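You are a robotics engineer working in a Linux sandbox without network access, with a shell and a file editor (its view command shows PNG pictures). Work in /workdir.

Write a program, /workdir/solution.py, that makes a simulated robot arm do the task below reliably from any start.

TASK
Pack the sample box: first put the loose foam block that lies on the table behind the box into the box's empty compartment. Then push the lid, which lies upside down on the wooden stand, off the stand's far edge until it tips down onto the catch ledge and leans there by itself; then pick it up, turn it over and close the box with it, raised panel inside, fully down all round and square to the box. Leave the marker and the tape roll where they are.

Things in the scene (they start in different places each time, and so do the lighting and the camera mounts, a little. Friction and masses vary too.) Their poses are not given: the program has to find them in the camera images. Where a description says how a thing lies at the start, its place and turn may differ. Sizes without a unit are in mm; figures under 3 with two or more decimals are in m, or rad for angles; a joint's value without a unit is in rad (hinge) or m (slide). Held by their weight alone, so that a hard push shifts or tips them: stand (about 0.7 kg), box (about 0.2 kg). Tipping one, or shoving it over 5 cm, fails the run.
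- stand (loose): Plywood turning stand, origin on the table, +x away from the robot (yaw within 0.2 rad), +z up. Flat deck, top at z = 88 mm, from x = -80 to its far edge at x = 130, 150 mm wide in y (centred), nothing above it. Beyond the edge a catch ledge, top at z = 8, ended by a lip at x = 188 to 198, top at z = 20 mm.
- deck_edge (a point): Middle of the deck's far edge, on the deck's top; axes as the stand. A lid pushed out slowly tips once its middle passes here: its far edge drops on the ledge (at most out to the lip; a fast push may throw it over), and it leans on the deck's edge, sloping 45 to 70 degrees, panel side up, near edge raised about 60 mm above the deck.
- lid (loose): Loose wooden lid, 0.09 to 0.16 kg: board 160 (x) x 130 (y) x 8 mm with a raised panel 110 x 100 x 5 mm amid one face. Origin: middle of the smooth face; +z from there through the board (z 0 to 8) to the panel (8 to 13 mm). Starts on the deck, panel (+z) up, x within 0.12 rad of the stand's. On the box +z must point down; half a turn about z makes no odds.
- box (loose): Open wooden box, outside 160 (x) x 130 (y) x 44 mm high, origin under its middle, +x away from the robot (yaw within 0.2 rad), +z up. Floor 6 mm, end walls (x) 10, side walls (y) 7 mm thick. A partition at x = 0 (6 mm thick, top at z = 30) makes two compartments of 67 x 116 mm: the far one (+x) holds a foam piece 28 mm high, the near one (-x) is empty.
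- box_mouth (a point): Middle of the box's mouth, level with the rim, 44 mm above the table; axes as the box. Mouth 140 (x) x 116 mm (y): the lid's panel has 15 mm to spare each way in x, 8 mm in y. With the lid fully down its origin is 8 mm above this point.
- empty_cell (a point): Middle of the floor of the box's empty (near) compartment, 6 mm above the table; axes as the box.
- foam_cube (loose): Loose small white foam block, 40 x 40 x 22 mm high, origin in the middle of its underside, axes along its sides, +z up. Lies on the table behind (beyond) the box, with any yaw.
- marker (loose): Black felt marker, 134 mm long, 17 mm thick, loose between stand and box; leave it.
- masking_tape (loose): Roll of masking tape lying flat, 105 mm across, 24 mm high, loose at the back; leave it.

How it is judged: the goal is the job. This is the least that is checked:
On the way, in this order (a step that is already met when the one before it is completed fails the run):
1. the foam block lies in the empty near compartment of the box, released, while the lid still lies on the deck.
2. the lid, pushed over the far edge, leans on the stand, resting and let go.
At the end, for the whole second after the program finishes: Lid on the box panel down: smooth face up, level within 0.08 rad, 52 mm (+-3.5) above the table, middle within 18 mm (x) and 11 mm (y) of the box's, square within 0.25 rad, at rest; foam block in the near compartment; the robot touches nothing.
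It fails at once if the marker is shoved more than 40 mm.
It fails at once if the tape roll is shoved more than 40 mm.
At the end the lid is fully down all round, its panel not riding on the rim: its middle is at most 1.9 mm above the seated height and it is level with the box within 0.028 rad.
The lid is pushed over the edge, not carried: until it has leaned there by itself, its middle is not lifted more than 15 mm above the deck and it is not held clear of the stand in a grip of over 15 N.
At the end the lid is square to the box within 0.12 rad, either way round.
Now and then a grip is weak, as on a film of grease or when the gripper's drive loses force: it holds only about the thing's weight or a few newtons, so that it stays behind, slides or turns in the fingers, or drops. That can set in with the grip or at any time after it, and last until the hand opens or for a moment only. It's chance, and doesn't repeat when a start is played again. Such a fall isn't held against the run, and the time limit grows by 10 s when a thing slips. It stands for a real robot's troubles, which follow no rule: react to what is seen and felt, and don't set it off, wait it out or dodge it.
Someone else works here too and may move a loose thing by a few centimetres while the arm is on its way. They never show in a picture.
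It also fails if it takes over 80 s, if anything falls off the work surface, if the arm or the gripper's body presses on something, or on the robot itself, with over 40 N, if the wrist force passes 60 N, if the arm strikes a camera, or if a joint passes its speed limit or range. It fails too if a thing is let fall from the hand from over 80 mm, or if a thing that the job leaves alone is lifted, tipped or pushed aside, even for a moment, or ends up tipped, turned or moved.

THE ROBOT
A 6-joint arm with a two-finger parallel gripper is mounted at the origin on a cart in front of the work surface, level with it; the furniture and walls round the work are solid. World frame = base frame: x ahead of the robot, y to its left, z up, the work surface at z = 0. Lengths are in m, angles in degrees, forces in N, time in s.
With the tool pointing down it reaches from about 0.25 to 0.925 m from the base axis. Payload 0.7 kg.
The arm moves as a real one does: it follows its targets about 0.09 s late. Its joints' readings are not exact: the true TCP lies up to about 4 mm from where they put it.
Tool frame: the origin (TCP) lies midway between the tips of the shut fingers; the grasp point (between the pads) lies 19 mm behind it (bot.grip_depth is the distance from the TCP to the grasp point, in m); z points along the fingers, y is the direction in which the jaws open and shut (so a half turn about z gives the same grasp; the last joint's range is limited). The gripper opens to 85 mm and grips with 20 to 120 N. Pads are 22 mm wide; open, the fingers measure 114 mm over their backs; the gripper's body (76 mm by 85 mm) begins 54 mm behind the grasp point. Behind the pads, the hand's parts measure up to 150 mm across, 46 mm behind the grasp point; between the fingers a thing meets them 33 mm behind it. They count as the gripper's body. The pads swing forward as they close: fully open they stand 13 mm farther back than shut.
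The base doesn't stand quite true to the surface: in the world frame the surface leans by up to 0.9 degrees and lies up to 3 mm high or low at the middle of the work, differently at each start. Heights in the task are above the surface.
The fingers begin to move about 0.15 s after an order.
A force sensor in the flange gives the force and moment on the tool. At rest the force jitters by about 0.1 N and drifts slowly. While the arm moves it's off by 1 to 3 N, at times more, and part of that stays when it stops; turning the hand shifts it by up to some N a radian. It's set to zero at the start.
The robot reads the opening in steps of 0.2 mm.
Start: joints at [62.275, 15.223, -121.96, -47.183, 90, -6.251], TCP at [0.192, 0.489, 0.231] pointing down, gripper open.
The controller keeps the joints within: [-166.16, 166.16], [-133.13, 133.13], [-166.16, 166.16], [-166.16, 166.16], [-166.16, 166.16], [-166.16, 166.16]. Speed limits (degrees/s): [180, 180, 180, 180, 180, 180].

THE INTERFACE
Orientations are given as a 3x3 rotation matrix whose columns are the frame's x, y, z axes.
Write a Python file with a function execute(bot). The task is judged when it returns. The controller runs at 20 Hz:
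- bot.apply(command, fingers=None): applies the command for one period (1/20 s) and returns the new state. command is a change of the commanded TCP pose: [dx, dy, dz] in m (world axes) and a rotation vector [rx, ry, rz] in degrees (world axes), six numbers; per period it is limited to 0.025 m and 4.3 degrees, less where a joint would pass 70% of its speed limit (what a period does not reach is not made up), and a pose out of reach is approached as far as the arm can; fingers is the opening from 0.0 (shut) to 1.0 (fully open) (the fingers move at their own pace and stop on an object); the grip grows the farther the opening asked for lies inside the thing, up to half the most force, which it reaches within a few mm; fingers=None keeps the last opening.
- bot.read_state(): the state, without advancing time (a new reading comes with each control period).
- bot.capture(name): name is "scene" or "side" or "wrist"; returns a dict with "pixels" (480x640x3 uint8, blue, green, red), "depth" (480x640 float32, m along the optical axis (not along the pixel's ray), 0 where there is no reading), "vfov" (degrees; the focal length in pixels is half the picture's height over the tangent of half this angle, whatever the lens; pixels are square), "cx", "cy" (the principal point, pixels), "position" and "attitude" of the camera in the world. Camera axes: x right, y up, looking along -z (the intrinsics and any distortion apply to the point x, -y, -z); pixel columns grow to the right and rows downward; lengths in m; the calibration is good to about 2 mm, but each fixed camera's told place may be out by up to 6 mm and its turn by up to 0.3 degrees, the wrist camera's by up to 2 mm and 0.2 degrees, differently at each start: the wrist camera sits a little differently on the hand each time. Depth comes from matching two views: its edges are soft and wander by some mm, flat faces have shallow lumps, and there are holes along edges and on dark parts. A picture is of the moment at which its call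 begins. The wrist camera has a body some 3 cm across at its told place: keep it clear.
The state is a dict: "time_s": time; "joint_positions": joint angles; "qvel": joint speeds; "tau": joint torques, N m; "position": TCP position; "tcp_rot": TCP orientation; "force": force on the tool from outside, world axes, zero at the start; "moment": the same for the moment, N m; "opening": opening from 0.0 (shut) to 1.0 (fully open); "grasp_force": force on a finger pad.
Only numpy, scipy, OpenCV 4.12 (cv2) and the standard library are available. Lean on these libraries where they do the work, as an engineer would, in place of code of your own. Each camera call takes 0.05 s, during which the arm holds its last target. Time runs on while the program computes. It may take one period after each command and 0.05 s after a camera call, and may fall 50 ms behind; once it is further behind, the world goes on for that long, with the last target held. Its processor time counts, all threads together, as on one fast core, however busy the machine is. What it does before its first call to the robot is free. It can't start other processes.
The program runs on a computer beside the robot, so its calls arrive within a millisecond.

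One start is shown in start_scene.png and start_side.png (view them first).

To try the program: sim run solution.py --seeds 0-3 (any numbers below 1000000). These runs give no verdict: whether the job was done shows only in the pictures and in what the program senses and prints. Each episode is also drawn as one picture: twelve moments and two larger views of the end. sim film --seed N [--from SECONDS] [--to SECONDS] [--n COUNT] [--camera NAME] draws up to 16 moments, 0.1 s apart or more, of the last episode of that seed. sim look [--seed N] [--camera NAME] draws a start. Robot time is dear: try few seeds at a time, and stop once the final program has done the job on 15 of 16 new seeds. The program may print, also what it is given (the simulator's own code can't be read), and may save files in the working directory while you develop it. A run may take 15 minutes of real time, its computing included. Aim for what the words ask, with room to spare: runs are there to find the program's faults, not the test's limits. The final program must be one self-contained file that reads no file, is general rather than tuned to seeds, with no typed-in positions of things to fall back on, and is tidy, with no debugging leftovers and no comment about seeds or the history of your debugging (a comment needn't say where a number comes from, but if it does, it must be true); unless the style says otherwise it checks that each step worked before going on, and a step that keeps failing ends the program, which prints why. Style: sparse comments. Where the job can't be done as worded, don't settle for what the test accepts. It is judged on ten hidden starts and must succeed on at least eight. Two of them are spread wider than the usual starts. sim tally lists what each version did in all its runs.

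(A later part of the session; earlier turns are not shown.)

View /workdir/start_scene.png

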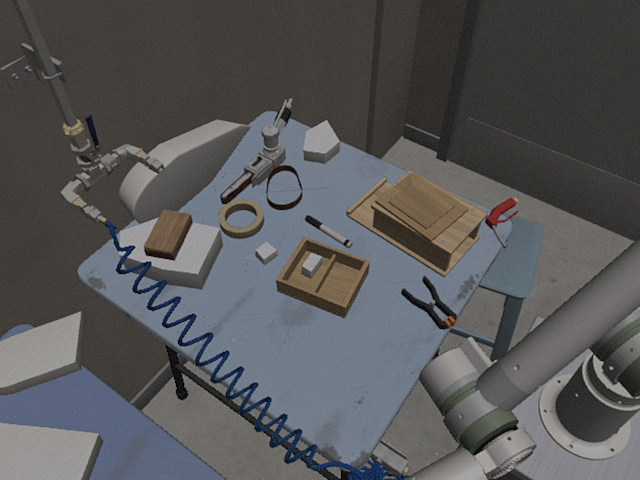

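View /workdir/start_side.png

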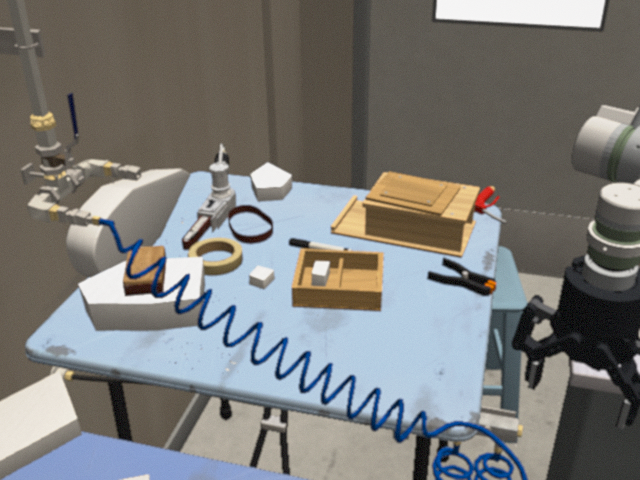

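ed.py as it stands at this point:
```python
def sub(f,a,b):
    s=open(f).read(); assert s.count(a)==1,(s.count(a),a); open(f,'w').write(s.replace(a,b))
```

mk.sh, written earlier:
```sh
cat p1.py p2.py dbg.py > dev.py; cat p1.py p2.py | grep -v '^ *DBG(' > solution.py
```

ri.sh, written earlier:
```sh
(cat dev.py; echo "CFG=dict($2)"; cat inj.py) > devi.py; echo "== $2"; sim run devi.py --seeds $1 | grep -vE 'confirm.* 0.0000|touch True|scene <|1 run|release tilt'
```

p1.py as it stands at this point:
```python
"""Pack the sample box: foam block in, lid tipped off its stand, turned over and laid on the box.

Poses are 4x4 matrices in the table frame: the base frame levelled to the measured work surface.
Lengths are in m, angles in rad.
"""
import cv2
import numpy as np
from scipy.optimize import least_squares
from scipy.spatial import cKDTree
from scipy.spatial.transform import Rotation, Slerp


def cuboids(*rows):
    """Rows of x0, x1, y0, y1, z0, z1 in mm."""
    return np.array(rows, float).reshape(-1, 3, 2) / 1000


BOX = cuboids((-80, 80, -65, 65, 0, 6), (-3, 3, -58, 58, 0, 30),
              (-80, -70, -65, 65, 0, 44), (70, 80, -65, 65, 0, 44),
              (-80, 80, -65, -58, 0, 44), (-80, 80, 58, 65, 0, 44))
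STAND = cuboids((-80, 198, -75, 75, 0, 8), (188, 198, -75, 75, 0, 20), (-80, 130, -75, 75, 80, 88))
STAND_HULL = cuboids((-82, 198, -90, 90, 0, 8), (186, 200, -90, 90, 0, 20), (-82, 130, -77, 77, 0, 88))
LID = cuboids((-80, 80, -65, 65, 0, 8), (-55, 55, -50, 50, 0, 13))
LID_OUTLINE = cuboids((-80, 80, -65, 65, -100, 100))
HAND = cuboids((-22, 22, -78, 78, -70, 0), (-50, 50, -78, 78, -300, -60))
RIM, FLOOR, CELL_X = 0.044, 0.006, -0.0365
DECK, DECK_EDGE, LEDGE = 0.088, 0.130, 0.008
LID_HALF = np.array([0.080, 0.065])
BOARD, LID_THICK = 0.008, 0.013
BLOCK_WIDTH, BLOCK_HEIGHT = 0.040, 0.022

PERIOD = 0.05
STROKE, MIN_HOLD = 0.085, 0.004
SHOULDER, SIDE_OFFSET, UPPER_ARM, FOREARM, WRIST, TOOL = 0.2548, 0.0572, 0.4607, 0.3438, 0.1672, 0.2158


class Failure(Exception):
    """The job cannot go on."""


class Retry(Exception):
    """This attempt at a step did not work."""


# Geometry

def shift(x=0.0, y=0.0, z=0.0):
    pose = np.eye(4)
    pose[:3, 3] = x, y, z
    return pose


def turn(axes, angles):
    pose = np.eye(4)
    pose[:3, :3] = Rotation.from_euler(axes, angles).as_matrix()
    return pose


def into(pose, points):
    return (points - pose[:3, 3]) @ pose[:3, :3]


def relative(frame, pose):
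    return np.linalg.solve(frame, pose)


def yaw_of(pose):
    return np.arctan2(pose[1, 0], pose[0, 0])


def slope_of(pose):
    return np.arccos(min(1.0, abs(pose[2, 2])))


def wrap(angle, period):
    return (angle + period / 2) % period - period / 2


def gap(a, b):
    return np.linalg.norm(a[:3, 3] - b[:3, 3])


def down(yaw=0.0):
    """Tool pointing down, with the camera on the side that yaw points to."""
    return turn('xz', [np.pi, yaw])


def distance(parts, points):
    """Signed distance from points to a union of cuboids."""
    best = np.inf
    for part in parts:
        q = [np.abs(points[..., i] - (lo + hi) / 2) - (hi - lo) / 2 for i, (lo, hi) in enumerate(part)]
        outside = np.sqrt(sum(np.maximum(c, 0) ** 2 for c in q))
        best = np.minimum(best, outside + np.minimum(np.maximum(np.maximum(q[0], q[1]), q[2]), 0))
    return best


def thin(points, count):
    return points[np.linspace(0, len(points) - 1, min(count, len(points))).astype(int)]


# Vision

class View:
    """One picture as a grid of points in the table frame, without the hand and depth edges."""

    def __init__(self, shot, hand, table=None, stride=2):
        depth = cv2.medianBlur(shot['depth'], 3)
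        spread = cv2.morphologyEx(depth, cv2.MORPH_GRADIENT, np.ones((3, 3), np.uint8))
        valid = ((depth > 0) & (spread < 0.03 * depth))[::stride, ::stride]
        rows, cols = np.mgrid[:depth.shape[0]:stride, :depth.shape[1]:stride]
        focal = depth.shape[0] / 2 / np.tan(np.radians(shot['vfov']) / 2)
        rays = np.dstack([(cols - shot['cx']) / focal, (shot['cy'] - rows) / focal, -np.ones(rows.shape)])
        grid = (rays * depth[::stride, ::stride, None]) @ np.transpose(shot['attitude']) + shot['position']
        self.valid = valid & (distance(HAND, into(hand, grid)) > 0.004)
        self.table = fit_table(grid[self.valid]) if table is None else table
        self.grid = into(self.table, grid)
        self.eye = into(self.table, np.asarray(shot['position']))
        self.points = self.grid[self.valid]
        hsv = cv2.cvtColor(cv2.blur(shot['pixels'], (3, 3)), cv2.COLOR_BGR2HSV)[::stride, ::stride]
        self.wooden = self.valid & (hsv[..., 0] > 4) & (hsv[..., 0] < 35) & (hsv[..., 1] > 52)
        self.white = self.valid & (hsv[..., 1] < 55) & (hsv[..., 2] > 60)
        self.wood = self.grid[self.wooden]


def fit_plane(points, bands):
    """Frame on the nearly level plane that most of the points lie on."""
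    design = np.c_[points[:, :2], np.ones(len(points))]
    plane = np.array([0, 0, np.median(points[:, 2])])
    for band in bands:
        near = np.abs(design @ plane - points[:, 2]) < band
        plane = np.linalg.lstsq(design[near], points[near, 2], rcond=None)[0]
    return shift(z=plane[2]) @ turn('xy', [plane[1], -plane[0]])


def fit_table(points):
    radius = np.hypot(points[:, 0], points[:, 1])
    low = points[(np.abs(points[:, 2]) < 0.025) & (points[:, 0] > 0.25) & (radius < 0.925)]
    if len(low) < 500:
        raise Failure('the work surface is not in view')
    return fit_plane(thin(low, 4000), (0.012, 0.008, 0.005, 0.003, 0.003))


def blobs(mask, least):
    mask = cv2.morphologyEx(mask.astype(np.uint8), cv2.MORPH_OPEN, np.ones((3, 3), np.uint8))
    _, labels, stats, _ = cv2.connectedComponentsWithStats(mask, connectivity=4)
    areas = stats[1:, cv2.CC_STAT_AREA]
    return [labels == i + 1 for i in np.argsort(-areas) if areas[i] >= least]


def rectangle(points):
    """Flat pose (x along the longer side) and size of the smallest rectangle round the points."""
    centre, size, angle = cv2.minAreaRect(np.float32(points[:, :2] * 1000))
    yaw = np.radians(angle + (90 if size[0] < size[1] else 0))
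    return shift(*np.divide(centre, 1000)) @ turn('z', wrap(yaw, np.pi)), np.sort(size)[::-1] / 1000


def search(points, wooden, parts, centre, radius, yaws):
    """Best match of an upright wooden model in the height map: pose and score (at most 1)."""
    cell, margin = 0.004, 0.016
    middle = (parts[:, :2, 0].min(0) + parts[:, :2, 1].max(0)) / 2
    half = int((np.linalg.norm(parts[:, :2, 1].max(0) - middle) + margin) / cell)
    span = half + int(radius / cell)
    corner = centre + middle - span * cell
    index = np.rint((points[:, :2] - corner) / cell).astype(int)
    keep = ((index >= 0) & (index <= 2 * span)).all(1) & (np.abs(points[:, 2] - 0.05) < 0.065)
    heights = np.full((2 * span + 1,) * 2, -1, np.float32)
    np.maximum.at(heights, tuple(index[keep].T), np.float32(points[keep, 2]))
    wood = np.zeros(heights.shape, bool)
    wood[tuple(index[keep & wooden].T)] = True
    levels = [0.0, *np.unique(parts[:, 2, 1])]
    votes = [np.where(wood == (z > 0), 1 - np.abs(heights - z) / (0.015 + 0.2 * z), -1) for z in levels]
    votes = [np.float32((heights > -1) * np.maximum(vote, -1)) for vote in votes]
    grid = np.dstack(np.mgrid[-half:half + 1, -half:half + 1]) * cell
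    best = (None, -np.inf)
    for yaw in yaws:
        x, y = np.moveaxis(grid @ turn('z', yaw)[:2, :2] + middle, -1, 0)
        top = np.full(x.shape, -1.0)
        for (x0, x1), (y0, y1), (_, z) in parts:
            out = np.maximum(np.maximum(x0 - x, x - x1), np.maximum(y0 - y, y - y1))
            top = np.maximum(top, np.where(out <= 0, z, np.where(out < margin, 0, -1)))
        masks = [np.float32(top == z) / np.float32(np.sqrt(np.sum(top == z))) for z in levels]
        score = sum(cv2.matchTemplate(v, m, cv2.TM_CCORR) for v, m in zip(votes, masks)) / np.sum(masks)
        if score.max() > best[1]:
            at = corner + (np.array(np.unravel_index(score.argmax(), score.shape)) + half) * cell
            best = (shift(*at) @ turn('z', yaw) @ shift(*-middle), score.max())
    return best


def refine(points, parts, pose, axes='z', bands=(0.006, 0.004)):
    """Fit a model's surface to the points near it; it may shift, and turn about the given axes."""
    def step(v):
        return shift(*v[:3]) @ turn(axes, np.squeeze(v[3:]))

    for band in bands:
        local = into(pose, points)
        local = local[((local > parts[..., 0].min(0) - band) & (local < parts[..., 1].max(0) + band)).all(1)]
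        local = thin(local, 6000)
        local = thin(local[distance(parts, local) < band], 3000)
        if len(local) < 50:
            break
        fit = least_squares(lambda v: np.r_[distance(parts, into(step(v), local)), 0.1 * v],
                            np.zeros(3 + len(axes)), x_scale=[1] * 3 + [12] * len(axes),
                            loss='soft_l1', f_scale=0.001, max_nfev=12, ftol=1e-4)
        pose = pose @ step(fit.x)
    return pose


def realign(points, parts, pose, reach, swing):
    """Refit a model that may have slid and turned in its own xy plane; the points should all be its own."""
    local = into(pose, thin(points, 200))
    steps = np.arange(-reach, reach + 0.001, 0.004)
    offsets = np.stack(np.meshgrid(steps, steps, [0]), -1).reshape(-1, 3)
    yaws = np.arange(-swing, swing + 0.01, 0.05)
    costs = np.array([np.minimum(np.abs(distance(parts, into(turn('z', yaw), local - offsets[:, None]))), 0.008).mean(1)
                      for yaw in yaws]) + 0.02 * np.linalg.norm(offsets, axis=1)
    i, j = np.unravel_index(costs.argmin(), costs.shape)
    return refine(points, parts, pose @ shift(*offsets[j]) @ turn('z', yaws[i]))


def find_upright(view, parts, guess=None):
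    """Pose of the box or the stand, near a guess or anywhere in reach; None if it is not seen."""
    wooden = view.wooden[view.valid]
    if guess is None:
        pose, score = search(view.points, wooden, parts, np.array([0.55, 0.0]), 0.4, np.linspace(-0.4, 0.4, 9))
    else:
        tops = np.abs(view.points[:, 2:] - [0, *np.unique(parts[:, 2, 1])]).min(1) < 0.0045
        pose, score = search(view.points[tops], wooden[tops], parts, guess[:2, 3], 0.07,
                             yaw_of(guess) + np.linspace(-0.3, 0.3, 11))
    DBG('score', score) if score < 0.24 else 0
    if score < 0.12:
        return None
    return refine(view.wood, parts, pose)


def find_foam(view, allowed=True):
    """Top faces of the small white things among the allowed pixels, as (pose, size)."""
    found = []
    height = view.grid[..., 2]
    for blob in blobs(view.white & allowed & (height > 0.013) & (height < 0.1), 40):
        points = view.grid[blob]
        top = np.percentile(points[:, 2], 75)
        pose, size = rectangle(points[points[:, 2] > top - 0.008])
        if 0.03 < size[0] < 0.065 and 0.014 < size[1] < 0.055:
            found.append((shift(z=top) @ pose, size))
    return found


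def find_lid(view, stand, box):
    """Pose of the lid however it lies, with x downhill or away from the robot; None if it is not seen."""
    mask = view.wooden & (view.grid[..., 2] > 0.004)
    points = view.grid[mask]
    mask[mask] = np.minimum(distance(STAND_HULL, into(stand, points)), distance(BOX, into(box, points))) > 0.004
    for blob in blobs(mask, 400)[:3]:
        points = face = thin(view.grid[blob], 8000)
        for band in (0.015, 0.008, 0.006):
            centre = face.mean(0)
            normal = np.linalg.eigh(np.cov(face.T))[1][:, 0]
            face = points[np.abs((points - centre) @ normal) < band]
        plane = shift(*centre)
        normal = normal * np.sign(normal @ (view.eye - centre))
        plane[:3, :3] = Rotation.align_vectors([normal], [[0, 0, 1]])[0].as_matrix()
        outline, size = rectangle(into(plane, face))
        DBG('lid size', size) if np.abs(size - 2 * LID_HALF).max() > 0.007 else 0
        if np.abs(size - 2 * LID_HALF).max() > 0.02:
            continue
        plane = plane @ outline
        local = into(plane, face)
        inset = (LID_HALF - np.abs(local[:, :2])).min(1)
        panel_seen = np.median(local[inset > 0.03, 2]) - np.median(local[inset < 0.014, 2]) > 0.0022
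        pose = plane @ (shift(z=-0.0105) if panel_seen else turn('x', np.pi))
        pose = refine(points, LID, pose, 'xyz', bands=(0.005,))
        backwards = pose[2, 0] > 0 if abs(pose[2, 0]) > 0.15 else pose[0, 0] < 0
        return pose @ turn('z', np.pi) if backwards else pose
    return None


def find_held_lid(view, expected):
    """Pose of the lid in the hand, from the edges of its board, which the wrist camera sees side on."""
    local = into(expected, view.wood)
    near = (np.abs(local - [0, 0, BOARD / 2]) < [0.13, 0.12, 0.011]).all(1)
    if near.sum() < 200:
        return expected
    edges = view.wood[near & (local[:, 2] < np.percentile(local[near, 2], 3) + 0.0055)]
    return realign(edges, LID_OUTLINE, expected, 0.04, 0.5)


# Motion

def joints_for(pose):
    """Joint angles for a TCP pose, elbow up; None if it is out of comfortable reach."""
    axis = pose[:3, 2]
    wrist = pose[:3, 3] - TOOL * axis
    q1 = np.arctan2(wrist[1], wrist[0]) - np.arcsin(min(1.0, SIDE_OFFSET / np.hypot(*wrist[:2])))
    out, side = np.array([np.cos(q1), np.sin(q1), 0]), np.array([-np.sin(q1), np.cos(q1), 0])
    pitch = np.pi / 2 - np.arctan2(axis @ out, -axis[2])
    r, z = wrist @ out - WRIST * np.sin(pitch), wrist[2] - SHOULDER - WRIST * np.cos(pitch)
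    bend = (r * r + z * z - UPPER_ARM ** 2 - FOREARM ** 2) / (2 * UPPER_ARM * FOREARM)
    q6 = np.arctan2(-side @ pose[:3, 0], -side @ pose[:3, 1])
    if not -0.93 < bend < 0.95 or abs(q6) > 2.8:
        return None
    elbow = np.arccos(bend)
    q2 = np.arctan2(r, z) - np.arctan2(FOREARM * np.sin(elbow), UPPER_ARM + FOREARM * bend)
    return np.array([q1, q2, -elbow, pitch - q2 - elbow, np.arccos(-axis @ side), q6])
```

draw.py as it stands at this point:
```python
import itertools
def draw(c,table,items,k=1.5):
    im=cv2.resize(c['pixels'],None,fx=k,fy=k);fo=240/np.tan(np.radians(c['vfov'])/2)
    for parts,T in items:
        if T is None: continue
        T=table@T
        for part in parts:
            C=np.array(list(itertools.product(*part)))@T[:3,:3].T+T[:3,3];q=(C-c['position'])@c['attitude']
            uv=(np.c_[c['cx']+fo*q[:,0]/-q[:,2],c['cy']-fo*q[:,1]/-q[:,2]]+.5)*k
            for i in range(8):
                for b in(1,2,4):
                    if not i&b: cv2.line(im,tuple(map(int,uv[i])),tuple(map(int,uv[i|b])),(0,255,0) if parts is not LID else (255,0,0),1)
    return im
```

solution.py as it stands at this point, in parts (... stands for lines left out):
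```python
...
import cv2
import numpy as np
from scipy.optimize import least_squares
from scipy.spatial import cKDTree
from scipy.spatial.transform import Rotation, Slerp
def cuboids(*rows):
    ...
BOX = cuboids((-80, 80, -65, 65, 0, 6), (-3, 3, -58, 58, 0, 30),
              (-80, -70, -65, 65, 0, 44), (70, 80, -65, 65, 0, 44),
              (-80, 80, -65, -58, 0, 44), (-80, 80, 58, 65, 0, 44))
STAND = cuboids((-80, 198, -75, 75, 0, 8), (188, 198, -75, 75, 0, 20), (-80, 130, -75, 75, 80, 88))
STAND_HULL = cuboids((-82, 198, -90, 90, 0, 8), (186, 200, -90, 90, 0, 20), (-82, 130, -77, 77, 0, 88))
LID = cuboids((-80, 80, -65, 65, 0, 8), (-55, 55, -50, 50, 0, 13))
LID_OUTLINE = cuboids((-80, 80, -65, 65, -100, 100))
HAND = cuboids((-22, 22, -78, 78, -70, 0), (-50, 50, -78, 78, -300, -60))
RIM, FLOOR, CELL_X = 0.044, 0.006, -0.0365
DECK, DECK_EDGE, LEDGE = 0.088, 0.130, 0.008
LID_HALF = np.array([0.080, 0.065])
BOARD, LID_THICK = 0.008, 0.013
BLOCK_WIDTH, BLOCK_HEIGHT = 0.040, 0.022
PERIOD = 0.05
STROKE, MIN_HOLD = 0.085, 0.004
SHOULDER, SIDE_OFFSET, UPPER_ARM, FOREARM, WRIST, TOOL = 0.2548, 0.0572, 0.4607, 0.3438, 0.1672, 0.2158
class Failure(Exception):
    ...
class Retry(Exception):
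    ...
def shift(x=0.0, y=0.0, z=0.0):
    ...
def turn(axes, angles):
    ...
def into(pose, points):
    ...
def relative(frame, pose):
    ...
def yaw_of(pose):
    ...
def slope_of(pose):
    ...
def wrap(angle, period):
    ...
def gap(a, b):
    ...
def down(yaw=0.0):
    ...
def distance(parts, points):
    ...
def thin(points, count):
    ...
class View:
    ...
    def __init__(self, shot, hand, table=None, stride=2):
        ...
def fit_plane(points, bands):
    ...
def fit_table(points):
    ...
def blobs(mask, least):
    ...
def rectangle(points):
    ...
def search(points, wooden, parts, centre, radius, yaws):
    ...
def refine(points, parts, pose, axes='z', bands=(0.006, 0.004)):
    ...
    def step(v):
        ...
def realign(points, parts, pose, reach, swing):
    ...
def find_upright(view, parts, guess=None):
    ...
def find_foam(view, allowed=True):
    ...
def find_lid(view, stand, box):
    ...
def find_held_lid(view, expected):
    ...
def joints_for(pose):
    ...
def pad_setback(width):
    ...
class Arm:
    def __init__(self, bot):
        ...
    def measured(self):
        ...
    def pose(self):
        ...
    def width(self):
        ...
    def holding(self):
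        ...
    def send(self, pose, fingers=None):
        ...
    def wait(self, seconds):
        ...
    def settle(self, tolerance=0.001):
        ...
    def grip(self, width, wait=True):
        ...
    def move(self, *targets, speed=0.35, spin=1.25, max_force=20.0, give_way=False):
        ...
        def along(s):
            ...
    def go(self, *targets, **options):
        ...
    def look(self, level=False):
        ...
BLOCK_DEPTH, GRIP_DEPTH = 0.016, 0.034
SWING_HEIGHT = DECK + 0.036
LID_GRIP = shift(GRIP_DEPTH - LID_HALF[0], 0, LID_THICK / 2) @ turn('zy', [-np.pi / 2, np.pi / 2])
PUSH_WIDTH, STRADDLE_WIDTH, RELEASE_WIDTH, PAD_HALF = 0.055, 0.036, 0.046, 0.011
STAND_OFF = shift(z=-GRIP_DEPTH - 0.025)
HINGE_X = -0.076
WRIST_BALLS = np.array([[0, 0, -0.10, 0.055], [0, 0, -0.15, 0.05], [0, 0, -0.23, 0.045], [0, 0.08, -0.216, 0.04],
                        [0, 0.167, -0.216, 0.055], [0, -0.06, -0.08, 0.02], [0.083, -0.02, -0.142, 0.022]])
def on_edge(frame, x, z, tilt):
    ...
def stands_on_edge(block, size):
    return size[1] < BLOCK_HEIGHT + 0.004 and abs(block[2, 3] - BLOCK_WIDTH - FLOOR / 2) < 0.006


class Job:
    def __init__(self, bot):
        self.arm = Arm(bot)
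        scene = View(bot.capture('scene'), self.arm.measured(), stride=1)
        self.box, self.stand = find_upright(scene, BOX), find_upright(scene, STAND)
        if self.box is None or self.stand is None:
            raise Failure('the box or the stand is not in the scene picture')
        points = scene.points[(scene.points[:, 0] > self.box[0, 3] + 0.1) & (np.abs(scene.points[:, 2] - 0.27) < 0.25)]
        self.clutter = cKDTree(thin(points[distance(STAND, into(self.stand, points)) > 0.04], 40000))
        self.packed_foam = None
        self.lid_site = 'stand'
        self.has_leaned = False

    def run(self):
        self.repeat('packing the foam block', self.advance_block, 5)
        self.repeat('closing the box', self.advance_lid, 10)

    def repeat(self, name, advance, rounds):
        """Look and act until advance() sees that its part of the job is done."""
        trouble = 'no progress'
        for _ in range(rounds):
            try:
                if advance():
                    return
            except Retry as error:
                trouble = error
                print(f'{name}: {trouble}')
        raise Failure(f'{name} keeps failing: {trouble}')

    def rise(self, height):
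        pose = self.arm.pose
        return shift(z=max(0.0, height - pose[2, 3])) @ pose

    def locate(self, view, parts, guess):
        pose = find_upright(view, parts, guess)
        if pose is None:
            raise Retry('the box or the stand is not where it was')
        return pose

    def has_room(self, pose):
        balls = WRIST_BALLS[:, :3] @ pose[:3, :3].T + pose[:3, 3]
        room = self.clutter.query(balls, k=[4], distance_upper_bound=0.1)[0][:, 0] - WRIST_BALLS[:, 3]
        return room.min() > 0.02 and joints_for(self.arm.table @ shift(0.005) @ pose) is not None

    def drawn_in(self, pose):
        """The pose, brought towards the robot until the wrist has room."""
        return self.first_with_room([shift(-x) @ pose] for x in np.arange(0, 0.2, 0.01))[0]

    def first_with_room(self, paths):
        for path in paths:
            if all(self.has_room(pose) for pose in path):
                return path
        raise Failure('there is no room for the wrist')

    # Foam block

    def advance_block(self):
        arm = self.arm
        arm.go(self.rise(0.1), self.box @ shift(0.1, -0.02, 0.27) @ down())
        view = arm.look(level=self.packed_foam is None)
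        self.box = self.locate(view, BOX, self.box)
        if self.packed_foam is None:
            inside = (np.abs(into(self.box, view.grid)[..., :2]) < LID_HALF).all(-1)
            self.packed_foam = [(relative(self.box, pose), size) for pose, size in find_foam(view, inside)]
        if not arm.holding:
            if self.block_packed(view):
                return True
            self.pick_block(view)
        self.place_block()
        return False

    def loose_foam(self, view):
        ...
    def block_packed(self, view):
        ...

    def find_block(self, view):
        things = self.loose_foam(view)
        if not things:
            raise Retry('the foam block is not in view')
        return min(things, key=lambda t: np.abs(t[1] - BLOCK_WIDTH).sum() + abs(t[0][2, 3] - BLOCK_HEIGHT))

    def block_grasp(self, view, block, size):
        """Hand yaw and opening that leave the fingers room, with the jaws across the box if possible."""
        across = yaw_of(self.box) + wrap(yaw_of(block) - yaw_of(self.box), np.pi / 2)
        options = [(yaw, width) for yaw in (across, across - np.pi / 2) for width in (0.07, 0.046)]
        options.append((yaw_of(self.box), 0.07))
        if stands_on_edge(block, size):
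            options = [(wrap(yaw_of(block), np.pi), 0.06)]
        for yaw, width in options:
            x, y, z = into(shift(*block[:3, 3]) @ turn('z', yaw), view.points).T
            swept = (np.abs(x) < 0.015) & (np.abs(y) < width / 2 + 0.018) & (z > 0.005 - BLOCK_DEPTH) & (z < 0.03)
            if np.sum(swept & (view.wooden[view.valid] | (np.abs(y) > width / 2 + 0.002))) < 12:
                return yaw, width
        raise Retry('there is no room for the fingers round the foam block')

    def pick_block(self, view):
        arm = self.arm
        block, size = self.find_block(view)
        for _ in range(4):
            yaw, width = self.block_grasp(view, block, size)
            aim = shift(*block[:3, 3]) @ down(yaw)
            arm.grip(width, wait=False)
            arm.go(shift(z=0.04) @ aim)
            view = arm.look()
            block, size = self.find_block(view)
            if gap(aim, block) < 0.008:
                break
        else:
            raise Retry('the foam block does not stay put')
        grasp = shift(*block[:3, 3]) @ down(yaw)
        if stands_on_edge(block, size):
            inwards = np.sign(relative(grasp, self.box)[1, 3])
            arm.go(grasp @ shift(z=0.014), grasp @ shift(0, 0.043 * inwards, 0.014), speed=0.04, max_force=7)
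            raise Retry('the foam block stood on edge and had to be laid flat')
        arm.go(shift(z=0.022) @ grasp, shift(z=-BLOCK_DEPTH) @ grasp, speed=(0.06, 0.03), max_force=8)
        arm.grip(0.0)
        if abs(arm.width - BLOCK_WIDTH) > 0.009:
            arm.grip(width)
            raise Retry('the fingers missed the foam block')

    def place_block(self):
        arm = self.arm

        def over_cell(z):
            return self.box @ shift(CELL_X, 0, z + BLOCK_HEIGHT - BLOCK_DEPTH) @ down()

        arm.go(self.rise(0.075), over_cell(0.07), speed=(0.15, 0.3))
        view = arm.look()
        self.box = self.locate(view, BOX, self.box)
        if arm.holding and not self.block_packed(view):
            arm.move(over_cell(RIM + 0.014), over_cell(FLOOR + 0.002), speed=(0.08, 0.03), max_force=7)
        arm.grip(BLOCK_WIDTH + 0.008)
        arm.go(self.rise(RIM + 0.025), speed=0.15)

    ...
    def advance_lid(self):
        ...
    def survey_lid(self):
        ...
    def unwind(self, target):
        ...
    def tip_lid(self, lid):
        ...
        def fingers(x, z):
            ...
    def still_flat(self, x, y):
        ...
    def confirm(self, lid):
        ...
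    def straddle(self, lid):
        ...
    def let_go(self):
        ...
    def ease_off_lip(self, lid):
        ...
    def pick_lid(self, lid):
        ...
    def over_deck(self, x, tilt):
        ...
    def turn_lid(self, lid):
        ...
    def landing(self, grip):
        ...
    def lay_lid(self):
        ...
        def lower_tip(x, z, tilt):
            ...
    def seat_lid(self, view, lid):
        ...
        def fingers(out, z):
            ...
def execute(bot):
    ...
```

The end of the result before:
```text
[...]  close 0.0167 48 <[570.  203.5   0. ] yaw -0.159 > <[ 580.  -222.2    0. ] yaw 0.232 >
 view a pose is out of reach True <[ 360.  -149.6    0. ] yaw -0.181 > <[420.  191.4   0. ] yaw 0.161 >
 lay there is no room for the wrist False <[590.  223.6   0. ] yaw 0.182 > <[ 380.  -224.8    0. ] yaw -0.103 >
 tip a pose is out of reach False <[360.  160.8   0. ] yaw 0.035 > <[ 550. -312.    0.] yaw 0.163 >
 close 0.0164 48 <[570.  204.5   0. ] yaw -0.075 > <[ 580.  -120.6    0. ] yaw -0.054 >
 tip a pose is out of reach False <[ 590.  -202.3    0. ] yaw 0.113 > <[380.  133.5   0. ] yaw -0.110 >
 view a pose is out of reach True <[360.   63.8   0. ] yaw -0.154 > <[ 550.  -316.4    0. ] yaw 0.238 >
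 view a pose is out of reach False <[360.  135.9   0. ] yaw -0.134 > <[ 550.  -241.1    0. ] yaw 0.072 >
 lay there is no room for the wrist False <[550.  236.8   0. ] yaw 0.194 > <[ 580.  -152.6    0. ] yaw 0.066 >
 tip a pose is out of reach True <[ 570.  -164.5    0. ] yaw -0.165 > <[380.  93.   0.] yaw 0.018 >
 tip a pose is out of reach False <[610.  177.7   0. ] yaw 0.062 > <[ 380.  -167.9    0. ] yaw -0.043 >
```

```bash
cd /workdir; cat > e9.py <<'E'
from ed import sub
f='p2.py'
def between(f,a,b,new):
    s=open(f).read(); i=s.index(a); j=s.index(b,i); open(f,'w').write(s[:i]+new+s[j:])
sub('p1.py',"-0.93 < bend","-0.96 < bend")
between(f,"    def has_room","    # Foam block",'''    def room(self, pose):
        """Clearance between the clutter and generous balls round the wrist."""
        if joints_for(self.arm.table @ shift(0.005) @ pose) is None:
            return -np.inf
        balls = WRIST_BALLS[:, :3] @ pose[:3, :3].T + pose[:3, 3]
        return np.min(self.clutter.query(balls, k=[4], distance_upper_bound=0.1)[0][:, 0] - WRIST_BALLS[:, 3])

    def first_with_room(self, paths):
        """The first path with ample room for the wrist, or else the roomiest."""
        room, path = max(((min(0.02, *map(self.room, path)), path) for path in paths), key=lambda pair: pair[0])
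        if room < -0.01:
            raise Failure('there is no room for the wrist')
        return path

    def drawn_in(self, pose):
        """The pose, brought towards the robot until the wrist has room."""
        return self.first_with_room([shift(-x) @ pose] for x in np.arange(0, 0.2, 0.01))[0]

''')
E
python3 e9.py; sh mk.sh; python3 t6.py | tail -n +10; sh ri.sh 18 "lid=1.85,dur=14,amt=.6"; sh ri.sh 19 "bx=(-.035,.03,.12)"
```

```text
 view a pose is out of reach True <[360.   55.4   0. ] yaw 0.074 > <[ 550.  -295.1    0. ] yaw 0.058 >
 close -0.0016 141 <[550.  239.5   0. ] yaw 0.093 > <[ 580.  -123.8    0. ] yaw 0.094 >
 close 0.0123 47 <[590.  219.2   0. ] yaw -0.208 > <[ 550.  -274.6    0. ] yaw 0.166 >
 lay there is no room for the wrist False <[610.  233.9   0. ] yaw 0.182 > <[ 380.  -317.1    0. ] yaw 0.229 >
 close 0.0124 132 <[550.  234.8   0. ] yaw -0.010 > <[ 580. -142.    0.] yaw -0.134 >
 close 0.0157 48 <[590.  205.4   0. ] yaw -0.065 > <[ 580.  -194.7    0. ] yaw 0.026 >
 close -0.0033 151 <[590.  229.3   0. ] yaw 0.182 > <[ 420.  -294.6    0. ] yaw -0.060 >
 close 0.0180 144 <[570.   85.6   0. ] yaw 0.039 > <[ 380.  -185.5    0. ] yaw 0.051 >
 close 0.0026 151 <[590.  223.6   0. ] yaw 0.167 > <[ 380.  -306.9    0. ] yaw -0.087 >
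 close -0.0072 138 <[570.  235.1   0. ] yaw 0.207 > <[ 580.  -219.3    0. ] yaw -0.012 >
 tip a pose is out of reach True <[ 570.  -217.6    0. ] yaw -0.168 > <[380.   87.9   0. ] yaw 0.192 >
 close 0.0067 151 <[610.  225.5   0. ] yaw 0.045 > <[ 550.  -289.6    0. ] yaw -0.182 >
 close 0.0158 49 <[610.  179.3   0. ] yaw 0.129 > <[ 580.  -152.6    0. ] yaw 0.206 >
 close 0.0057 151 <[610. 209.   0.] yaw 0.194 > <[ 420.  -164.4    0. ] yaw -0.072 >
== lid=1.85,dur=14,amt=.6
seed 18: ran (18.1 s, 0.2 s of it while the program computed)
  peaks (forces smoothed over 0.04 s; joint_speed as a share of its limit): {'wrist_N': 28.92, 'joint_speed': 0.25}
  printed:
    2.1 #1 foam [0.1517 0.0267 0.0222]
    2.1 #1 grasp 0.3751 0.0700
    4.5 #2 CONTACT [-9.3471 -4.8907  5.7343]
    packing the foam block: the hand ran into something
    5.2 #2 CONTACT [ 13.7314  10.3374 -11.5132]
    packing the foam block: the hand ran into something
    7.1 #3 foam [0.1531 0.027  0.0222]
    7.1 #3 grasp 0.4984 0.0700
    9.0 #4 CONTACT [-8.2317 -5.0732  8.317 ]
    packing the foam block: the hand ran into something
    10.9 #5 foam [0.1518 0.0278 0.0222]
    10.9 #5 grasp 0.5131 0.0700
    12.8 #6 CONTACT [-0.8425 -7.2911  8.9796]
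    packing the foam block: the hand ran into something
    14.6 #7 foam [0.1532 0.0282 0.0221]
    14.6 #7 grasp 0.4442 0.0700
    16.2 #8 CONTACT [-6.0431 -3.7593  6.3342]
    packing the foam block: the hand ran into something
    Stopped: packing the foam block keeps failing: the hand ran into something
    saved d/r10257.pkl t 16.8
seed 18 drawn, picture: /workdir/pics/film_42_18.png
== bx=(-.035,.03,.12)
seed 19: ran (43.41 s, 0.41 s of it while the program computed)
  peaks (forces smoothed over 0.04 s; joint_speed as a share of its limit): {'wrist_N': 12.65, 'joint_speed': 0.51}
  printed:
    2.2 #1 foam [0.1454 0.0023 0.0222]
    2.2 #1 grasp 0.1649 0.0700
    7.5 #3 foam 
    12.1 #4 foam [-0.0371 -0.0014  0.0282]
    14.1 #5 lid on stand <[51.5 -6.7 87.9] yaw -0.004 > foot [ 0.1315 -0.007   0.0878]
    18.1 #6 CONTACT [-3.642   1.6096  8.167 ]
    26.6 #8 lid size [0.1474 0.129 ]
    26.7 #8 lid on stand <[140.7  -6.2  74.7] yaw 0.001 [0.84 0.   0.54]> foot [ 0.1838 -0.0061  0.0073]
    30.2 #9 lid width 0.0113
    35.4 #10 located <[468.1 151.4  -0.3] yaw 0.148 > from <[428.5 175.4  -0. ] yaw 0.264 >
    35.5 #10 held <[2.3 0.6 0. ] yaw 0.004 > 0.0108 tilt 0.3422
    36.5 #11 held <[2.3 0.5 0. ] yaw 0.003 > 0.0108 tilt 0.3426
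    42.1 #12 lid on box <[ 3.1 -0.1 52.3] yaw 0.001 [-0. -0. -1.]>
    42.1 #12 FINAL 0.0519 0.0006 0.0031 -0.0001 0.0009
    The box is packed and closed.
    saved d/r28934.pkl t 42.0583
seed 19 drawn, picture: /workdir/pics/film_43_19.png
```

```bash
cd /workdir; python3 -c "
exec(open('lib.py').read())
S,L=load('r10257');trace(L,4.2,5.4,2);DBG(S[2][3]['box']);trace(L,8.9,9.1);trace(L,12.7,12.9)
for i in (0,1):
  v=vw(S[i]);p=v.points;p=p[(p[:,2]>.05)&(p[:,1]>.26)&(p[:,1]<.45)]
  for x in np.arange(.35,.8,.05): q=p[abs(p[:,0]-x)<.025];len(q)>10 and print(i,round(x,2),np.percentile(q[:,1],1).round(3),np.percentile(q[:,2],[2,98]))
cv2.imwrite('d/a.png',np.hstack([S[i][1]['pixels'] for i in(0,1,2)]))"; sim film --seed 18 --from 4.4 --to 4.5 --n 2 --camera scene
```

View /workdir/d/a.png

View /workdir/pics/film_42_18.png

```text
4.20 [610.1 250.9  63. ] [-0.5 -2.6 -1.7] [-2.2 -4.9  1.9] [-0.66  0.56  0.25] 70.0 0.0
4.35 [610.1 250.9  63. ] [-0.7 -2.6 -0.2] [-2.8 -5.7  1.4] [-0.73  0.68  0.3 ] 70.0 0.0
4.45 [610.4 251.   63. ] [-0.7 -2.5  3.1] [-11.5  -9.7   7.7] [-0.94  1.88  0.86] 70.0 0.0
4.55 [610.9 251.2  62.7] [ 0.1 -2.3 -0.5] [-17.9 -13.   14. ] [-1.01  2.75  1.29] 70.0 0.0
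4.65 [610.9 251.2  62.7] [ 0.3 -2.3 -1.9] [-14.9 -11.5  11. ] [-0.97  2.36  1.1 ] 70.0 0.0
4.75 [610.8 251.1  62.8] [ 0.2 -2.4 -1.9] [-11.5  -9.9   9.3] [-0.86  1.81  0.84] 70.0 0.0
4.85 [610.7 251.1  62.8] [ 0.1 -2.4 -1.9] [-11.9 -10.    9.6] [-0.86  1.87  0.87] 70.0 0.0
4.95 [610.7 251.1  62.8] [ 0.1 -2.4 -1.9] [-11.6  -9.9   9.7] [-0.85  1.87  0.88] 70.0 0.0
5.05 [610.7 251.1  62.8] [ 0.1 -2.4 -1.9] [-11.7 -10.1   9.8] [-0.85  1.87  0.87] 70.0 0.0
5.15 [610.3 251.1  63.2] [ -0.2  -1.8 -10. ] [ 0.8  0.5 -1. ] [ 0.02  0.03 -0.04] 70.0 0.0
5.25 [610.1 251.3  71.7] [-0.4 -1.7 -1.5] [ 1.3  0.6 -0.9] [-0.03  0.03 -0.05] 70.0 0.0
5.35 [612.6 252.9  75.3] [ 2.  -0.5 10.6] [2.3 0.7 1.1] [-0.   -0.01 -0.05] 70.0 0.0
 <[460.7 221.3   0. ] yaw 0.037 >
8.90 [612.8 254.5  55. ] [0.7 0.7 6.3] [ 1.5  1.1 -0.3] [-0.    0.02 -0.04] 70.0 0.0
8.95 [612.7 254.5  51.7] [0.6 0.7 5.2] [1.9 0.5 0.5] [ 0.    0.01 -0.05] 70.0 0.0
9.00 [612.6 254.5  48.8] [0.5 0.6 3.8] [-6.3 -4.2  8.1] [-0.18  1.22  0.48] 70.0 0.0
9.05 [612.4 254.5  47.1] [0.3 0.7 0.6] [-16.6  -8.9  17.1] [-0.4   2.69  1.16] 70.0 0.0
9.10 [612.3 254.5  46.6] [ 0.2  0.7 -2. ] [-10.3  -4.9   2.4] [-0.55  1.68  0.75] 70.0 0.0
12.70 [611.9 254.9  52.6] [-0.1  1.6  6. ] [1.2 1.  0.3] [ 0.01  0.02 -0.05] 70.0 0.0
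12.75 [611.7 254.9  49.2] [-0.3  1.5  4.1] [ 1.3  0.4 -0.7] [ 0.   -0.01 -0.02] 70.0 0.0
12.80 [611.5 254.8  46.7] [-0.5  1.4  3. ] [ 1.4  0.5 -0.5] [ 0.    0.02 -0.04] 70.0 0.0
12.85 [612.1 254.8  45.5] [0.  1.4 3.3] [ 0.5 -6.8  8.6] [-0.44  0.53  0.29] 70.0 1.6
12.90 [612.6 254.9  45.1] [0.6 1.5 1.5] [ -6.4 -12.3  17.6] [-0.65  1.69  0.81] 70.0 2.0
0 0.45 0.327 [0.0522 0.0605]
0 0.5 0.318 [0.0514 0.0697]
0 0.55 0.314 [0.0531 0.0817]
0 0.6 0.31 [0.0533 0.1016]
0 0.7 0.29 [0.0847 0.151 ]
0 0.75 0.285 [0.1041 0.1899]
1 0.4 0.334 [0.0505 0.0658]
1 0.45 0.322 [0.0509 0.0777]
1 0.5 0.317 [0.0529 0.1022]
1 0.55 0.309 [0.0559 0.1161]
1 0.6 0.303 [0.0786 0.1333]
1 0.65 0.298 [0.0974 0.1699]
1 0.7 0.303 [0.1165 0.1715]
picture: /workdir/pics/part_4_18.png
```

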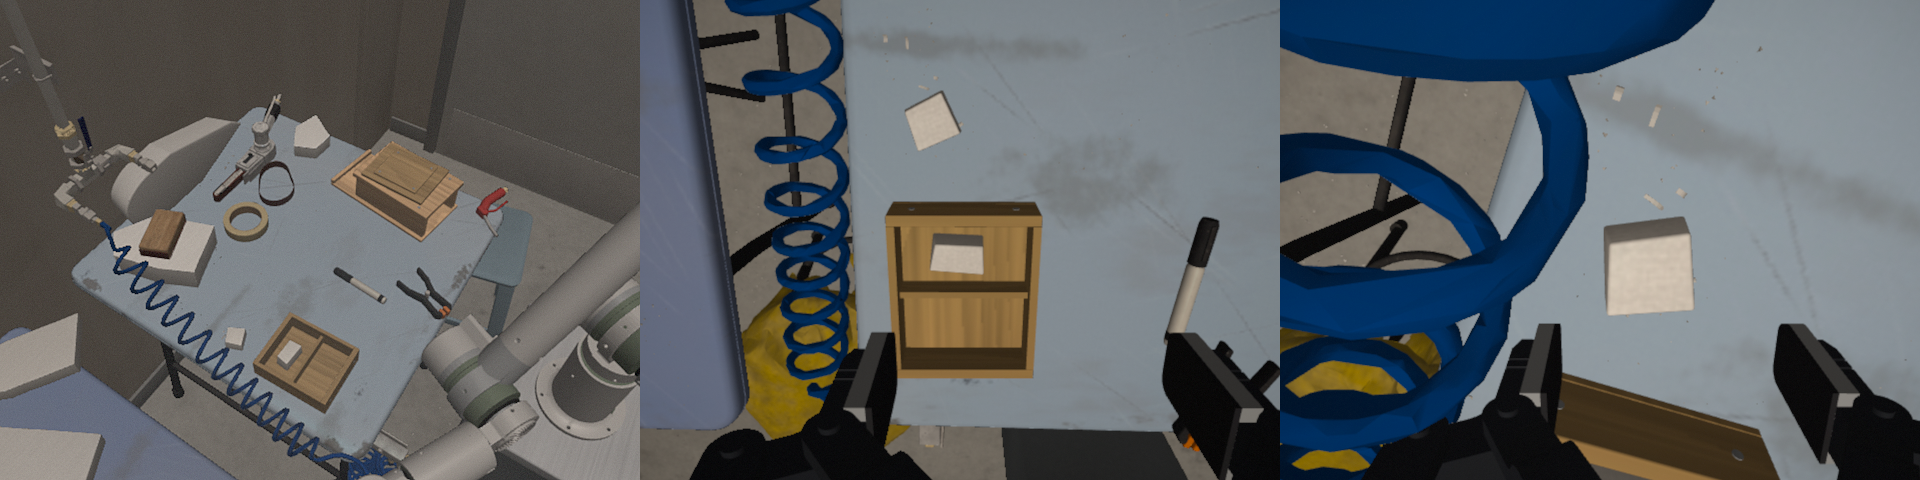

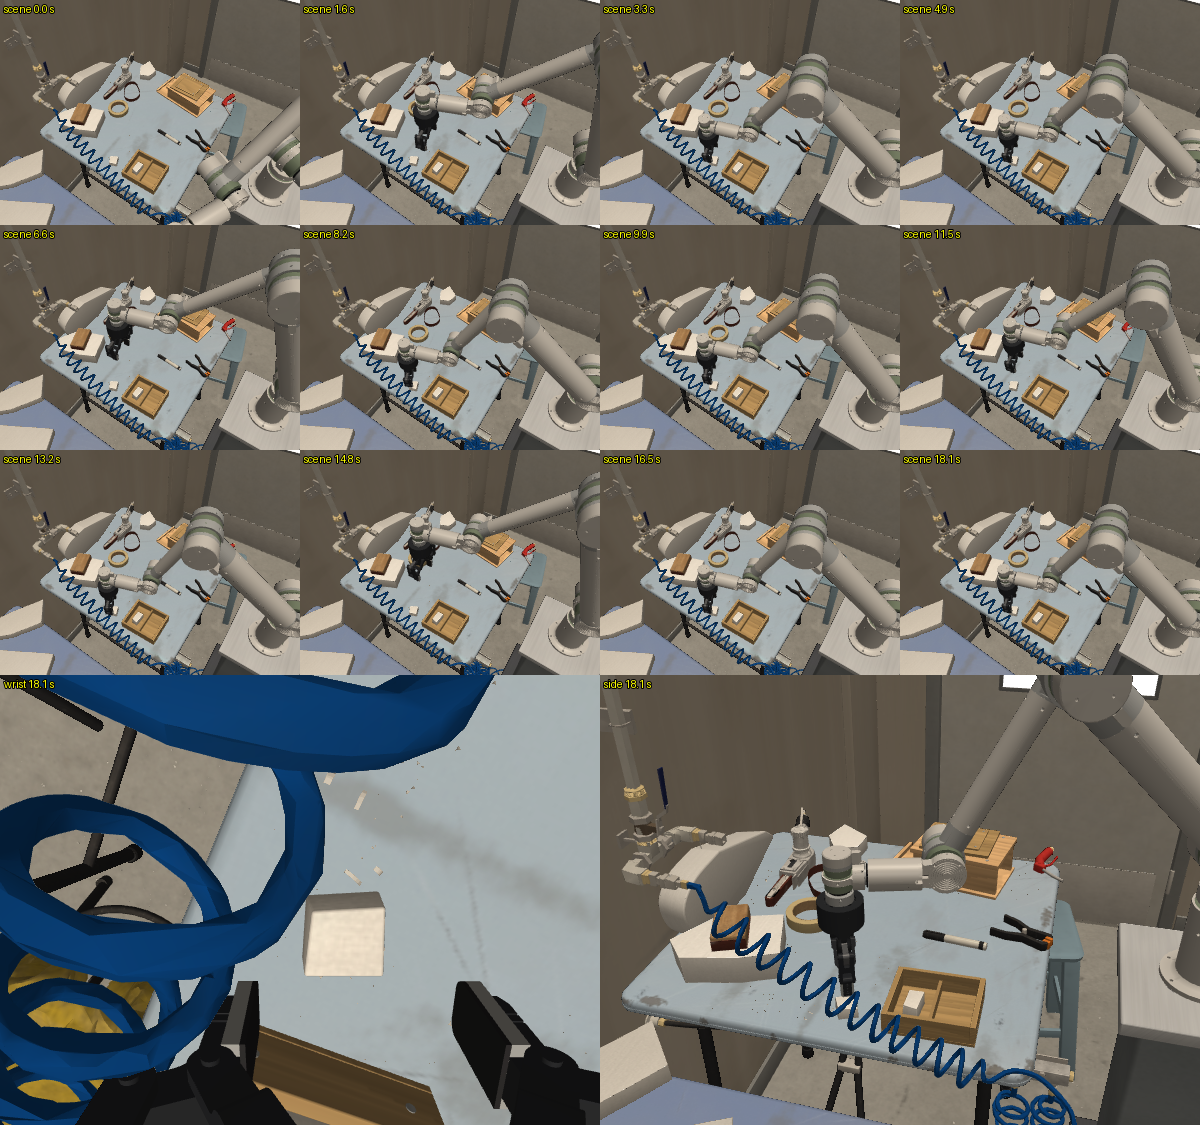

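```bash
cd /workdir; cat > e10.py <<'E'
from ed import sub
f='p2.py'
def between(f,a,b,new):
    s=open(f).read(); i=s.index(a); j=s.index(b,i); open(f,'w').write(s[:i]+new+s[j:])
between(f,"    def block_grasp","    def pick_block",'''    def block_grasp(self, points, block, size):
        """Hand yaw, lean about the jaw axis and opening that keep the hand and its camera clear of the points."""
        across = yaw_of(self.box) + wrap(yaw_of(block) - yaw_of(self.box), np.pi / 2)
        options = [(yaw, width) for width in (0.07, 0.056, 0.046) for yaw in (across, across - np.pi / 2)]
        options.append((yaw_of(self.box), 0.07))
        if stands_on_edge(block, size):
            options = [(wrap(yaw_of(block), np.pi), 0.06)]
        local = into(block, points)
        beside = (np.abs(local[:, :2]) > size / 2 + 0.009).any(1)
        points = points[beside & (local[:, 2] > 0.005 - BLOCK_DEPTH) & (np.abs(local) < 0.25).all(1)]
        best = (-np.inf,)
        for lean, (yaw, width) in itertools.product((0.0, 0.3), options):
            side = 1000 * width / 2
            swept = cuboids((-9, 9, -side - 11, side + 11, -300, 0), (-20, 20, -side - 32, side + 32, -300, -45),
                            (-20, 20, -70, 70, -300, -70), (-40, 40, -43, 43, -300, -73),
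                            (-50, 50, -50, 50, -300, -125), (60, 106, -43, 3, -300, -120))
            gaps = distance(swept, into(shift(*block[:3, 3]) @ down(yaw, lean), points))
            room = np.partition(gaps, 8)[8] if len(gaps) > 8 else np.inf
            best = max(best, (room, yaw, lean, width))
            if room > 0.012:
                break
        DBG('grasp', *best)
        if best[0] < 0.002:
            raise Retry('there is no room for the hand round the foam block')
        return best[1:]

''')
sub(f,"""        for _ in range(4):
            yaw, width = self.block_grasp(view, block, size)
            DBG('grasp', yaw, width)
            aim = shift(*block[:3, 3]) @ down(yaw)
""","""        tall = view.points[view.points[:, 2] > RIM + 0.01]
        for _ in range(4):
            yaw, self.lean, width = self.block_grasp(np.r_[tall, view.points], block, size)
            aim = shift(*block[:3, 3]) @ down(yaw, self.lean)
""")
sub(f,"arm.go(shift(z=0.04) @ aim)","arm.go(shift(z=0.1) @ aim, shift(z=0.04) @ aim, speed=(0.35, 0.15))")
sub(f,"grasp = shift(*block[:3, 3]) @ down(yaw)","grasp = shift(*block[:3, 3]) @ down(yaw, self.lean)")
sub(f,"shift(CELL_X, 0, z + BLOCK_HEIGHT - BLOCK_DEPTH) @ down()","shift(CELL_X, inboard, z + BLOCK_HEIGHT - BLOCK_DEPTH) @ down(0.0, self.lean)")
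sub(f,"        arm = self.arm\n\n        def over_cell","        arm = self.arm\n        inboard = -0.006 * np.sign(self.box[1, 3])\n\n        def over_cell")
sub(f,"self.rise(0.075)","self.rise(0.082)")
sub(f,"        self.has_leaned = False\n","        self.has_leaned = False\n        self.lean = 0.0\n")
sub('p1.py','''def down(yaw=0.0):
    """Tool pointing down, with the camera on the side that yaw points to."""
    return turn('xz', [np.pi, yaw])''','''def down(yaw=0.0, lean=0.0):
    """Tool pointing down, with the camera on the side that yaw points to and the hand leaning that way."""
    return turn('xyz', [np.pi, lean, yaw])''')
sub('p1.py',"import cv2\n","import itertools\n\nimport cv2\n")
sub(f,"def block_grasp(self, points, block, size):","def block_grasp(self, view, tall, block, size):")
sub(f,"keep the hand and its camera clear of the points.","keep the hand and its camera clear.")
sub(f,"""        local = into(block, points)
        beside = (np.abs(local[:, :2]) > size / 2 + 0.009).any(1)
        points = points[beside & (local""","""        beside = (np.abs(into(block, view.points)[:, :2]) > size / 2 + 0.012).any(1)
        points = np.r_[tall, view.points[beside | view.wooden[view.valid]]]
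        local = into(block, points)
        points = points[(local""")
sub(f,"np.r_[tall, view.points], block","view, tall, block")
sub(f,"tall = view.points[view.points[:, 2] > RIM + 0.01]","tall = view.points[view.points[:, 2] > max(RIM, block[2, 3]) + 0.015]")
E
python3 e10.py; sh mk.sh; cat > t7.py <<'E'
exec(open('lib.py').read());import glob
for n in sorted(glob.glob('d/r*.pkl')):
    S,L=pickle.load(open(n,'rb'));v=View(S[1][1],P(S[1][2]));j=Job.__new__(Job);j.box=S[2][3]['box']
    inside=(np.abs(into(j.box,v.grid)[...,:2])<LID_HALF).all(-1);j.packed_foam=[(relative(j.box,p),s) for p,s in find_foam(v,inside)]
    b,s=j.find_block(v);print(n,len(j.packed_foam),b[:2,3],end='')
    try:j.block_grasp(v,v.points[v.points[:,2]>.06],b,s)
    except Retry as e:print(e)
E
python3 t7.py;  sh ri.sh 18 "lid=1.85,dur=14,amt=.6"
```

```text
d/r10257.pkl 1 [0.6113 0.2537] grasp 0.0230 -1.1957 0.3000 0.0700
d/r15570.pkl 1 [0.6671 0.1412] grasp 0.0475 -0.1000 0.0000 0.0700
d/r19015.pkl 1 [ 0.6509 -0.2681] grasp 0.0561 0.1714 0.0000 0.0700
d/r24870.pkl 1 [ 0.6611 -0.2415] grasp 0.0461 -0.0414 0.0000 0.0700
d/r27259.pkl 1 [0.6413 0.0998] grasp 0.0463 -0.1477 0.0000 0.0700
d/r28934.pkl 1 [0.611  0.1743] grasp 0.0519 0.1649 0.0000 0.0700
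d/r43879.pkl 1 [ 0.6108 -0.1673] grasp 0.0321 -0.3674 0.0000 0.0700
d/r45551.pkl 1 [0.6785 0.1882] grasp 0.0359 -0.0140 0.0000 0.0700
d/r55486.pkl 1 [ 0.6589 -0.1083] grasp 0.0263 0.8877 0.0000 0.0700
d/r56354.pkl 1 [ 0.6897 -0.1918] grasp 0.0581 -0.1118 0.0000 0.0700
d/r58160.pkl 1 [0.6208 0.1841] grasp 0.0414 -0.1879 0.0000 0.0700
d/r59410.pkl 1 [ 0.682 -0.098] grasp 0.0309 -0.7286 0.0000 0.0700
d/r59999.pkl 1 [0.6717 0.1967] grasp 0.0295 -0.4750 0.0000 0.0700
d/r60807.pkl 0 [ 0.5756 -0.1416] grasp 0.0151 -0.1979 0.0000 0.0560
d/r68670.pkl 1 [0.6567 0.2086] grasp 0.0178 -0.3727 0.0000 0.0700
d/r68740.pkl 1 [ 0.558  -0.1614] grasp 0.0343 -0.3473 0.0000 0.0700
d/r72090.pkl 1 [ 0.6623 -0.2296] grasp 0.0263 -0.8855 0.0000 0.0700
d/r73992.pkl 1 [ 0.6469 -0.1783] grasp 0.0267 0.6042 0.0000 0.0700
d/r85017.pkl 1 [0.6715 0.1468] grasp 0.0452 0.0590 0.0000 0.0700
d/r98267.pkl 1 [ 0.6847 -0.162 ] grasp 0.0260 0.5766 0.0000 0.0700
== lid=1.85,dur=14,amt=.6
seed 18: ran (44.85 s, 0.35 s of it while the program computed)
  peaks (forces smoothed over 0.04 s; joint_speed as a share of its limit): {'wrist_N': 18.01, 'joint_speed': 0.51}
  printed:
    2.1 #1 foam [0.152  0.0267 0.0222]
    2.1 #1 grasp 0.0225 -1.1598 0.3000 0.0700
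    8.5 #3 foam 
    12.9 #4 foam [-0.0367 -0.0072  0.0281]
    15.1 #5 lid on stand <[36.  -4.  87.9] yaw 0.098 > foot [0.1157 0.0038 0.0879]
    19.5 #6 CONTACT [-6.8154  2.2077 14.003 ]
    28.4 #8 lid on stand <[137.  -11.3  76.8] yaw 0.011 [ 0.86 -0.    0.51]> foot [ 0.1776 -0.0109  0.0078]
    31.9 #9 lid width 0.0110
    33.7 #9 INJECT
    37.3 #10 held <[  9.6 -26.4  -0. ] yaw -0.347 > 0.0063 tilt 0.3888
    38.2 #11 held <[  9.6 -26.5   0. ] yaw -0.349 > 0.0063 tilt 0.3244
    43.5 #12 lid on box <[ 1.9  0.5 51.6] yaw -0.005 [-0. -0. -1.]>
    43.5 #12 FINAL 0.0520 0.0009 0.0019 0.0005 -0.0050
    The box is packed and closed.
    saved d/r10257.pkl t 43.5
seed 18 drawn, picture: /workdir/pics/film_44_18.png
```

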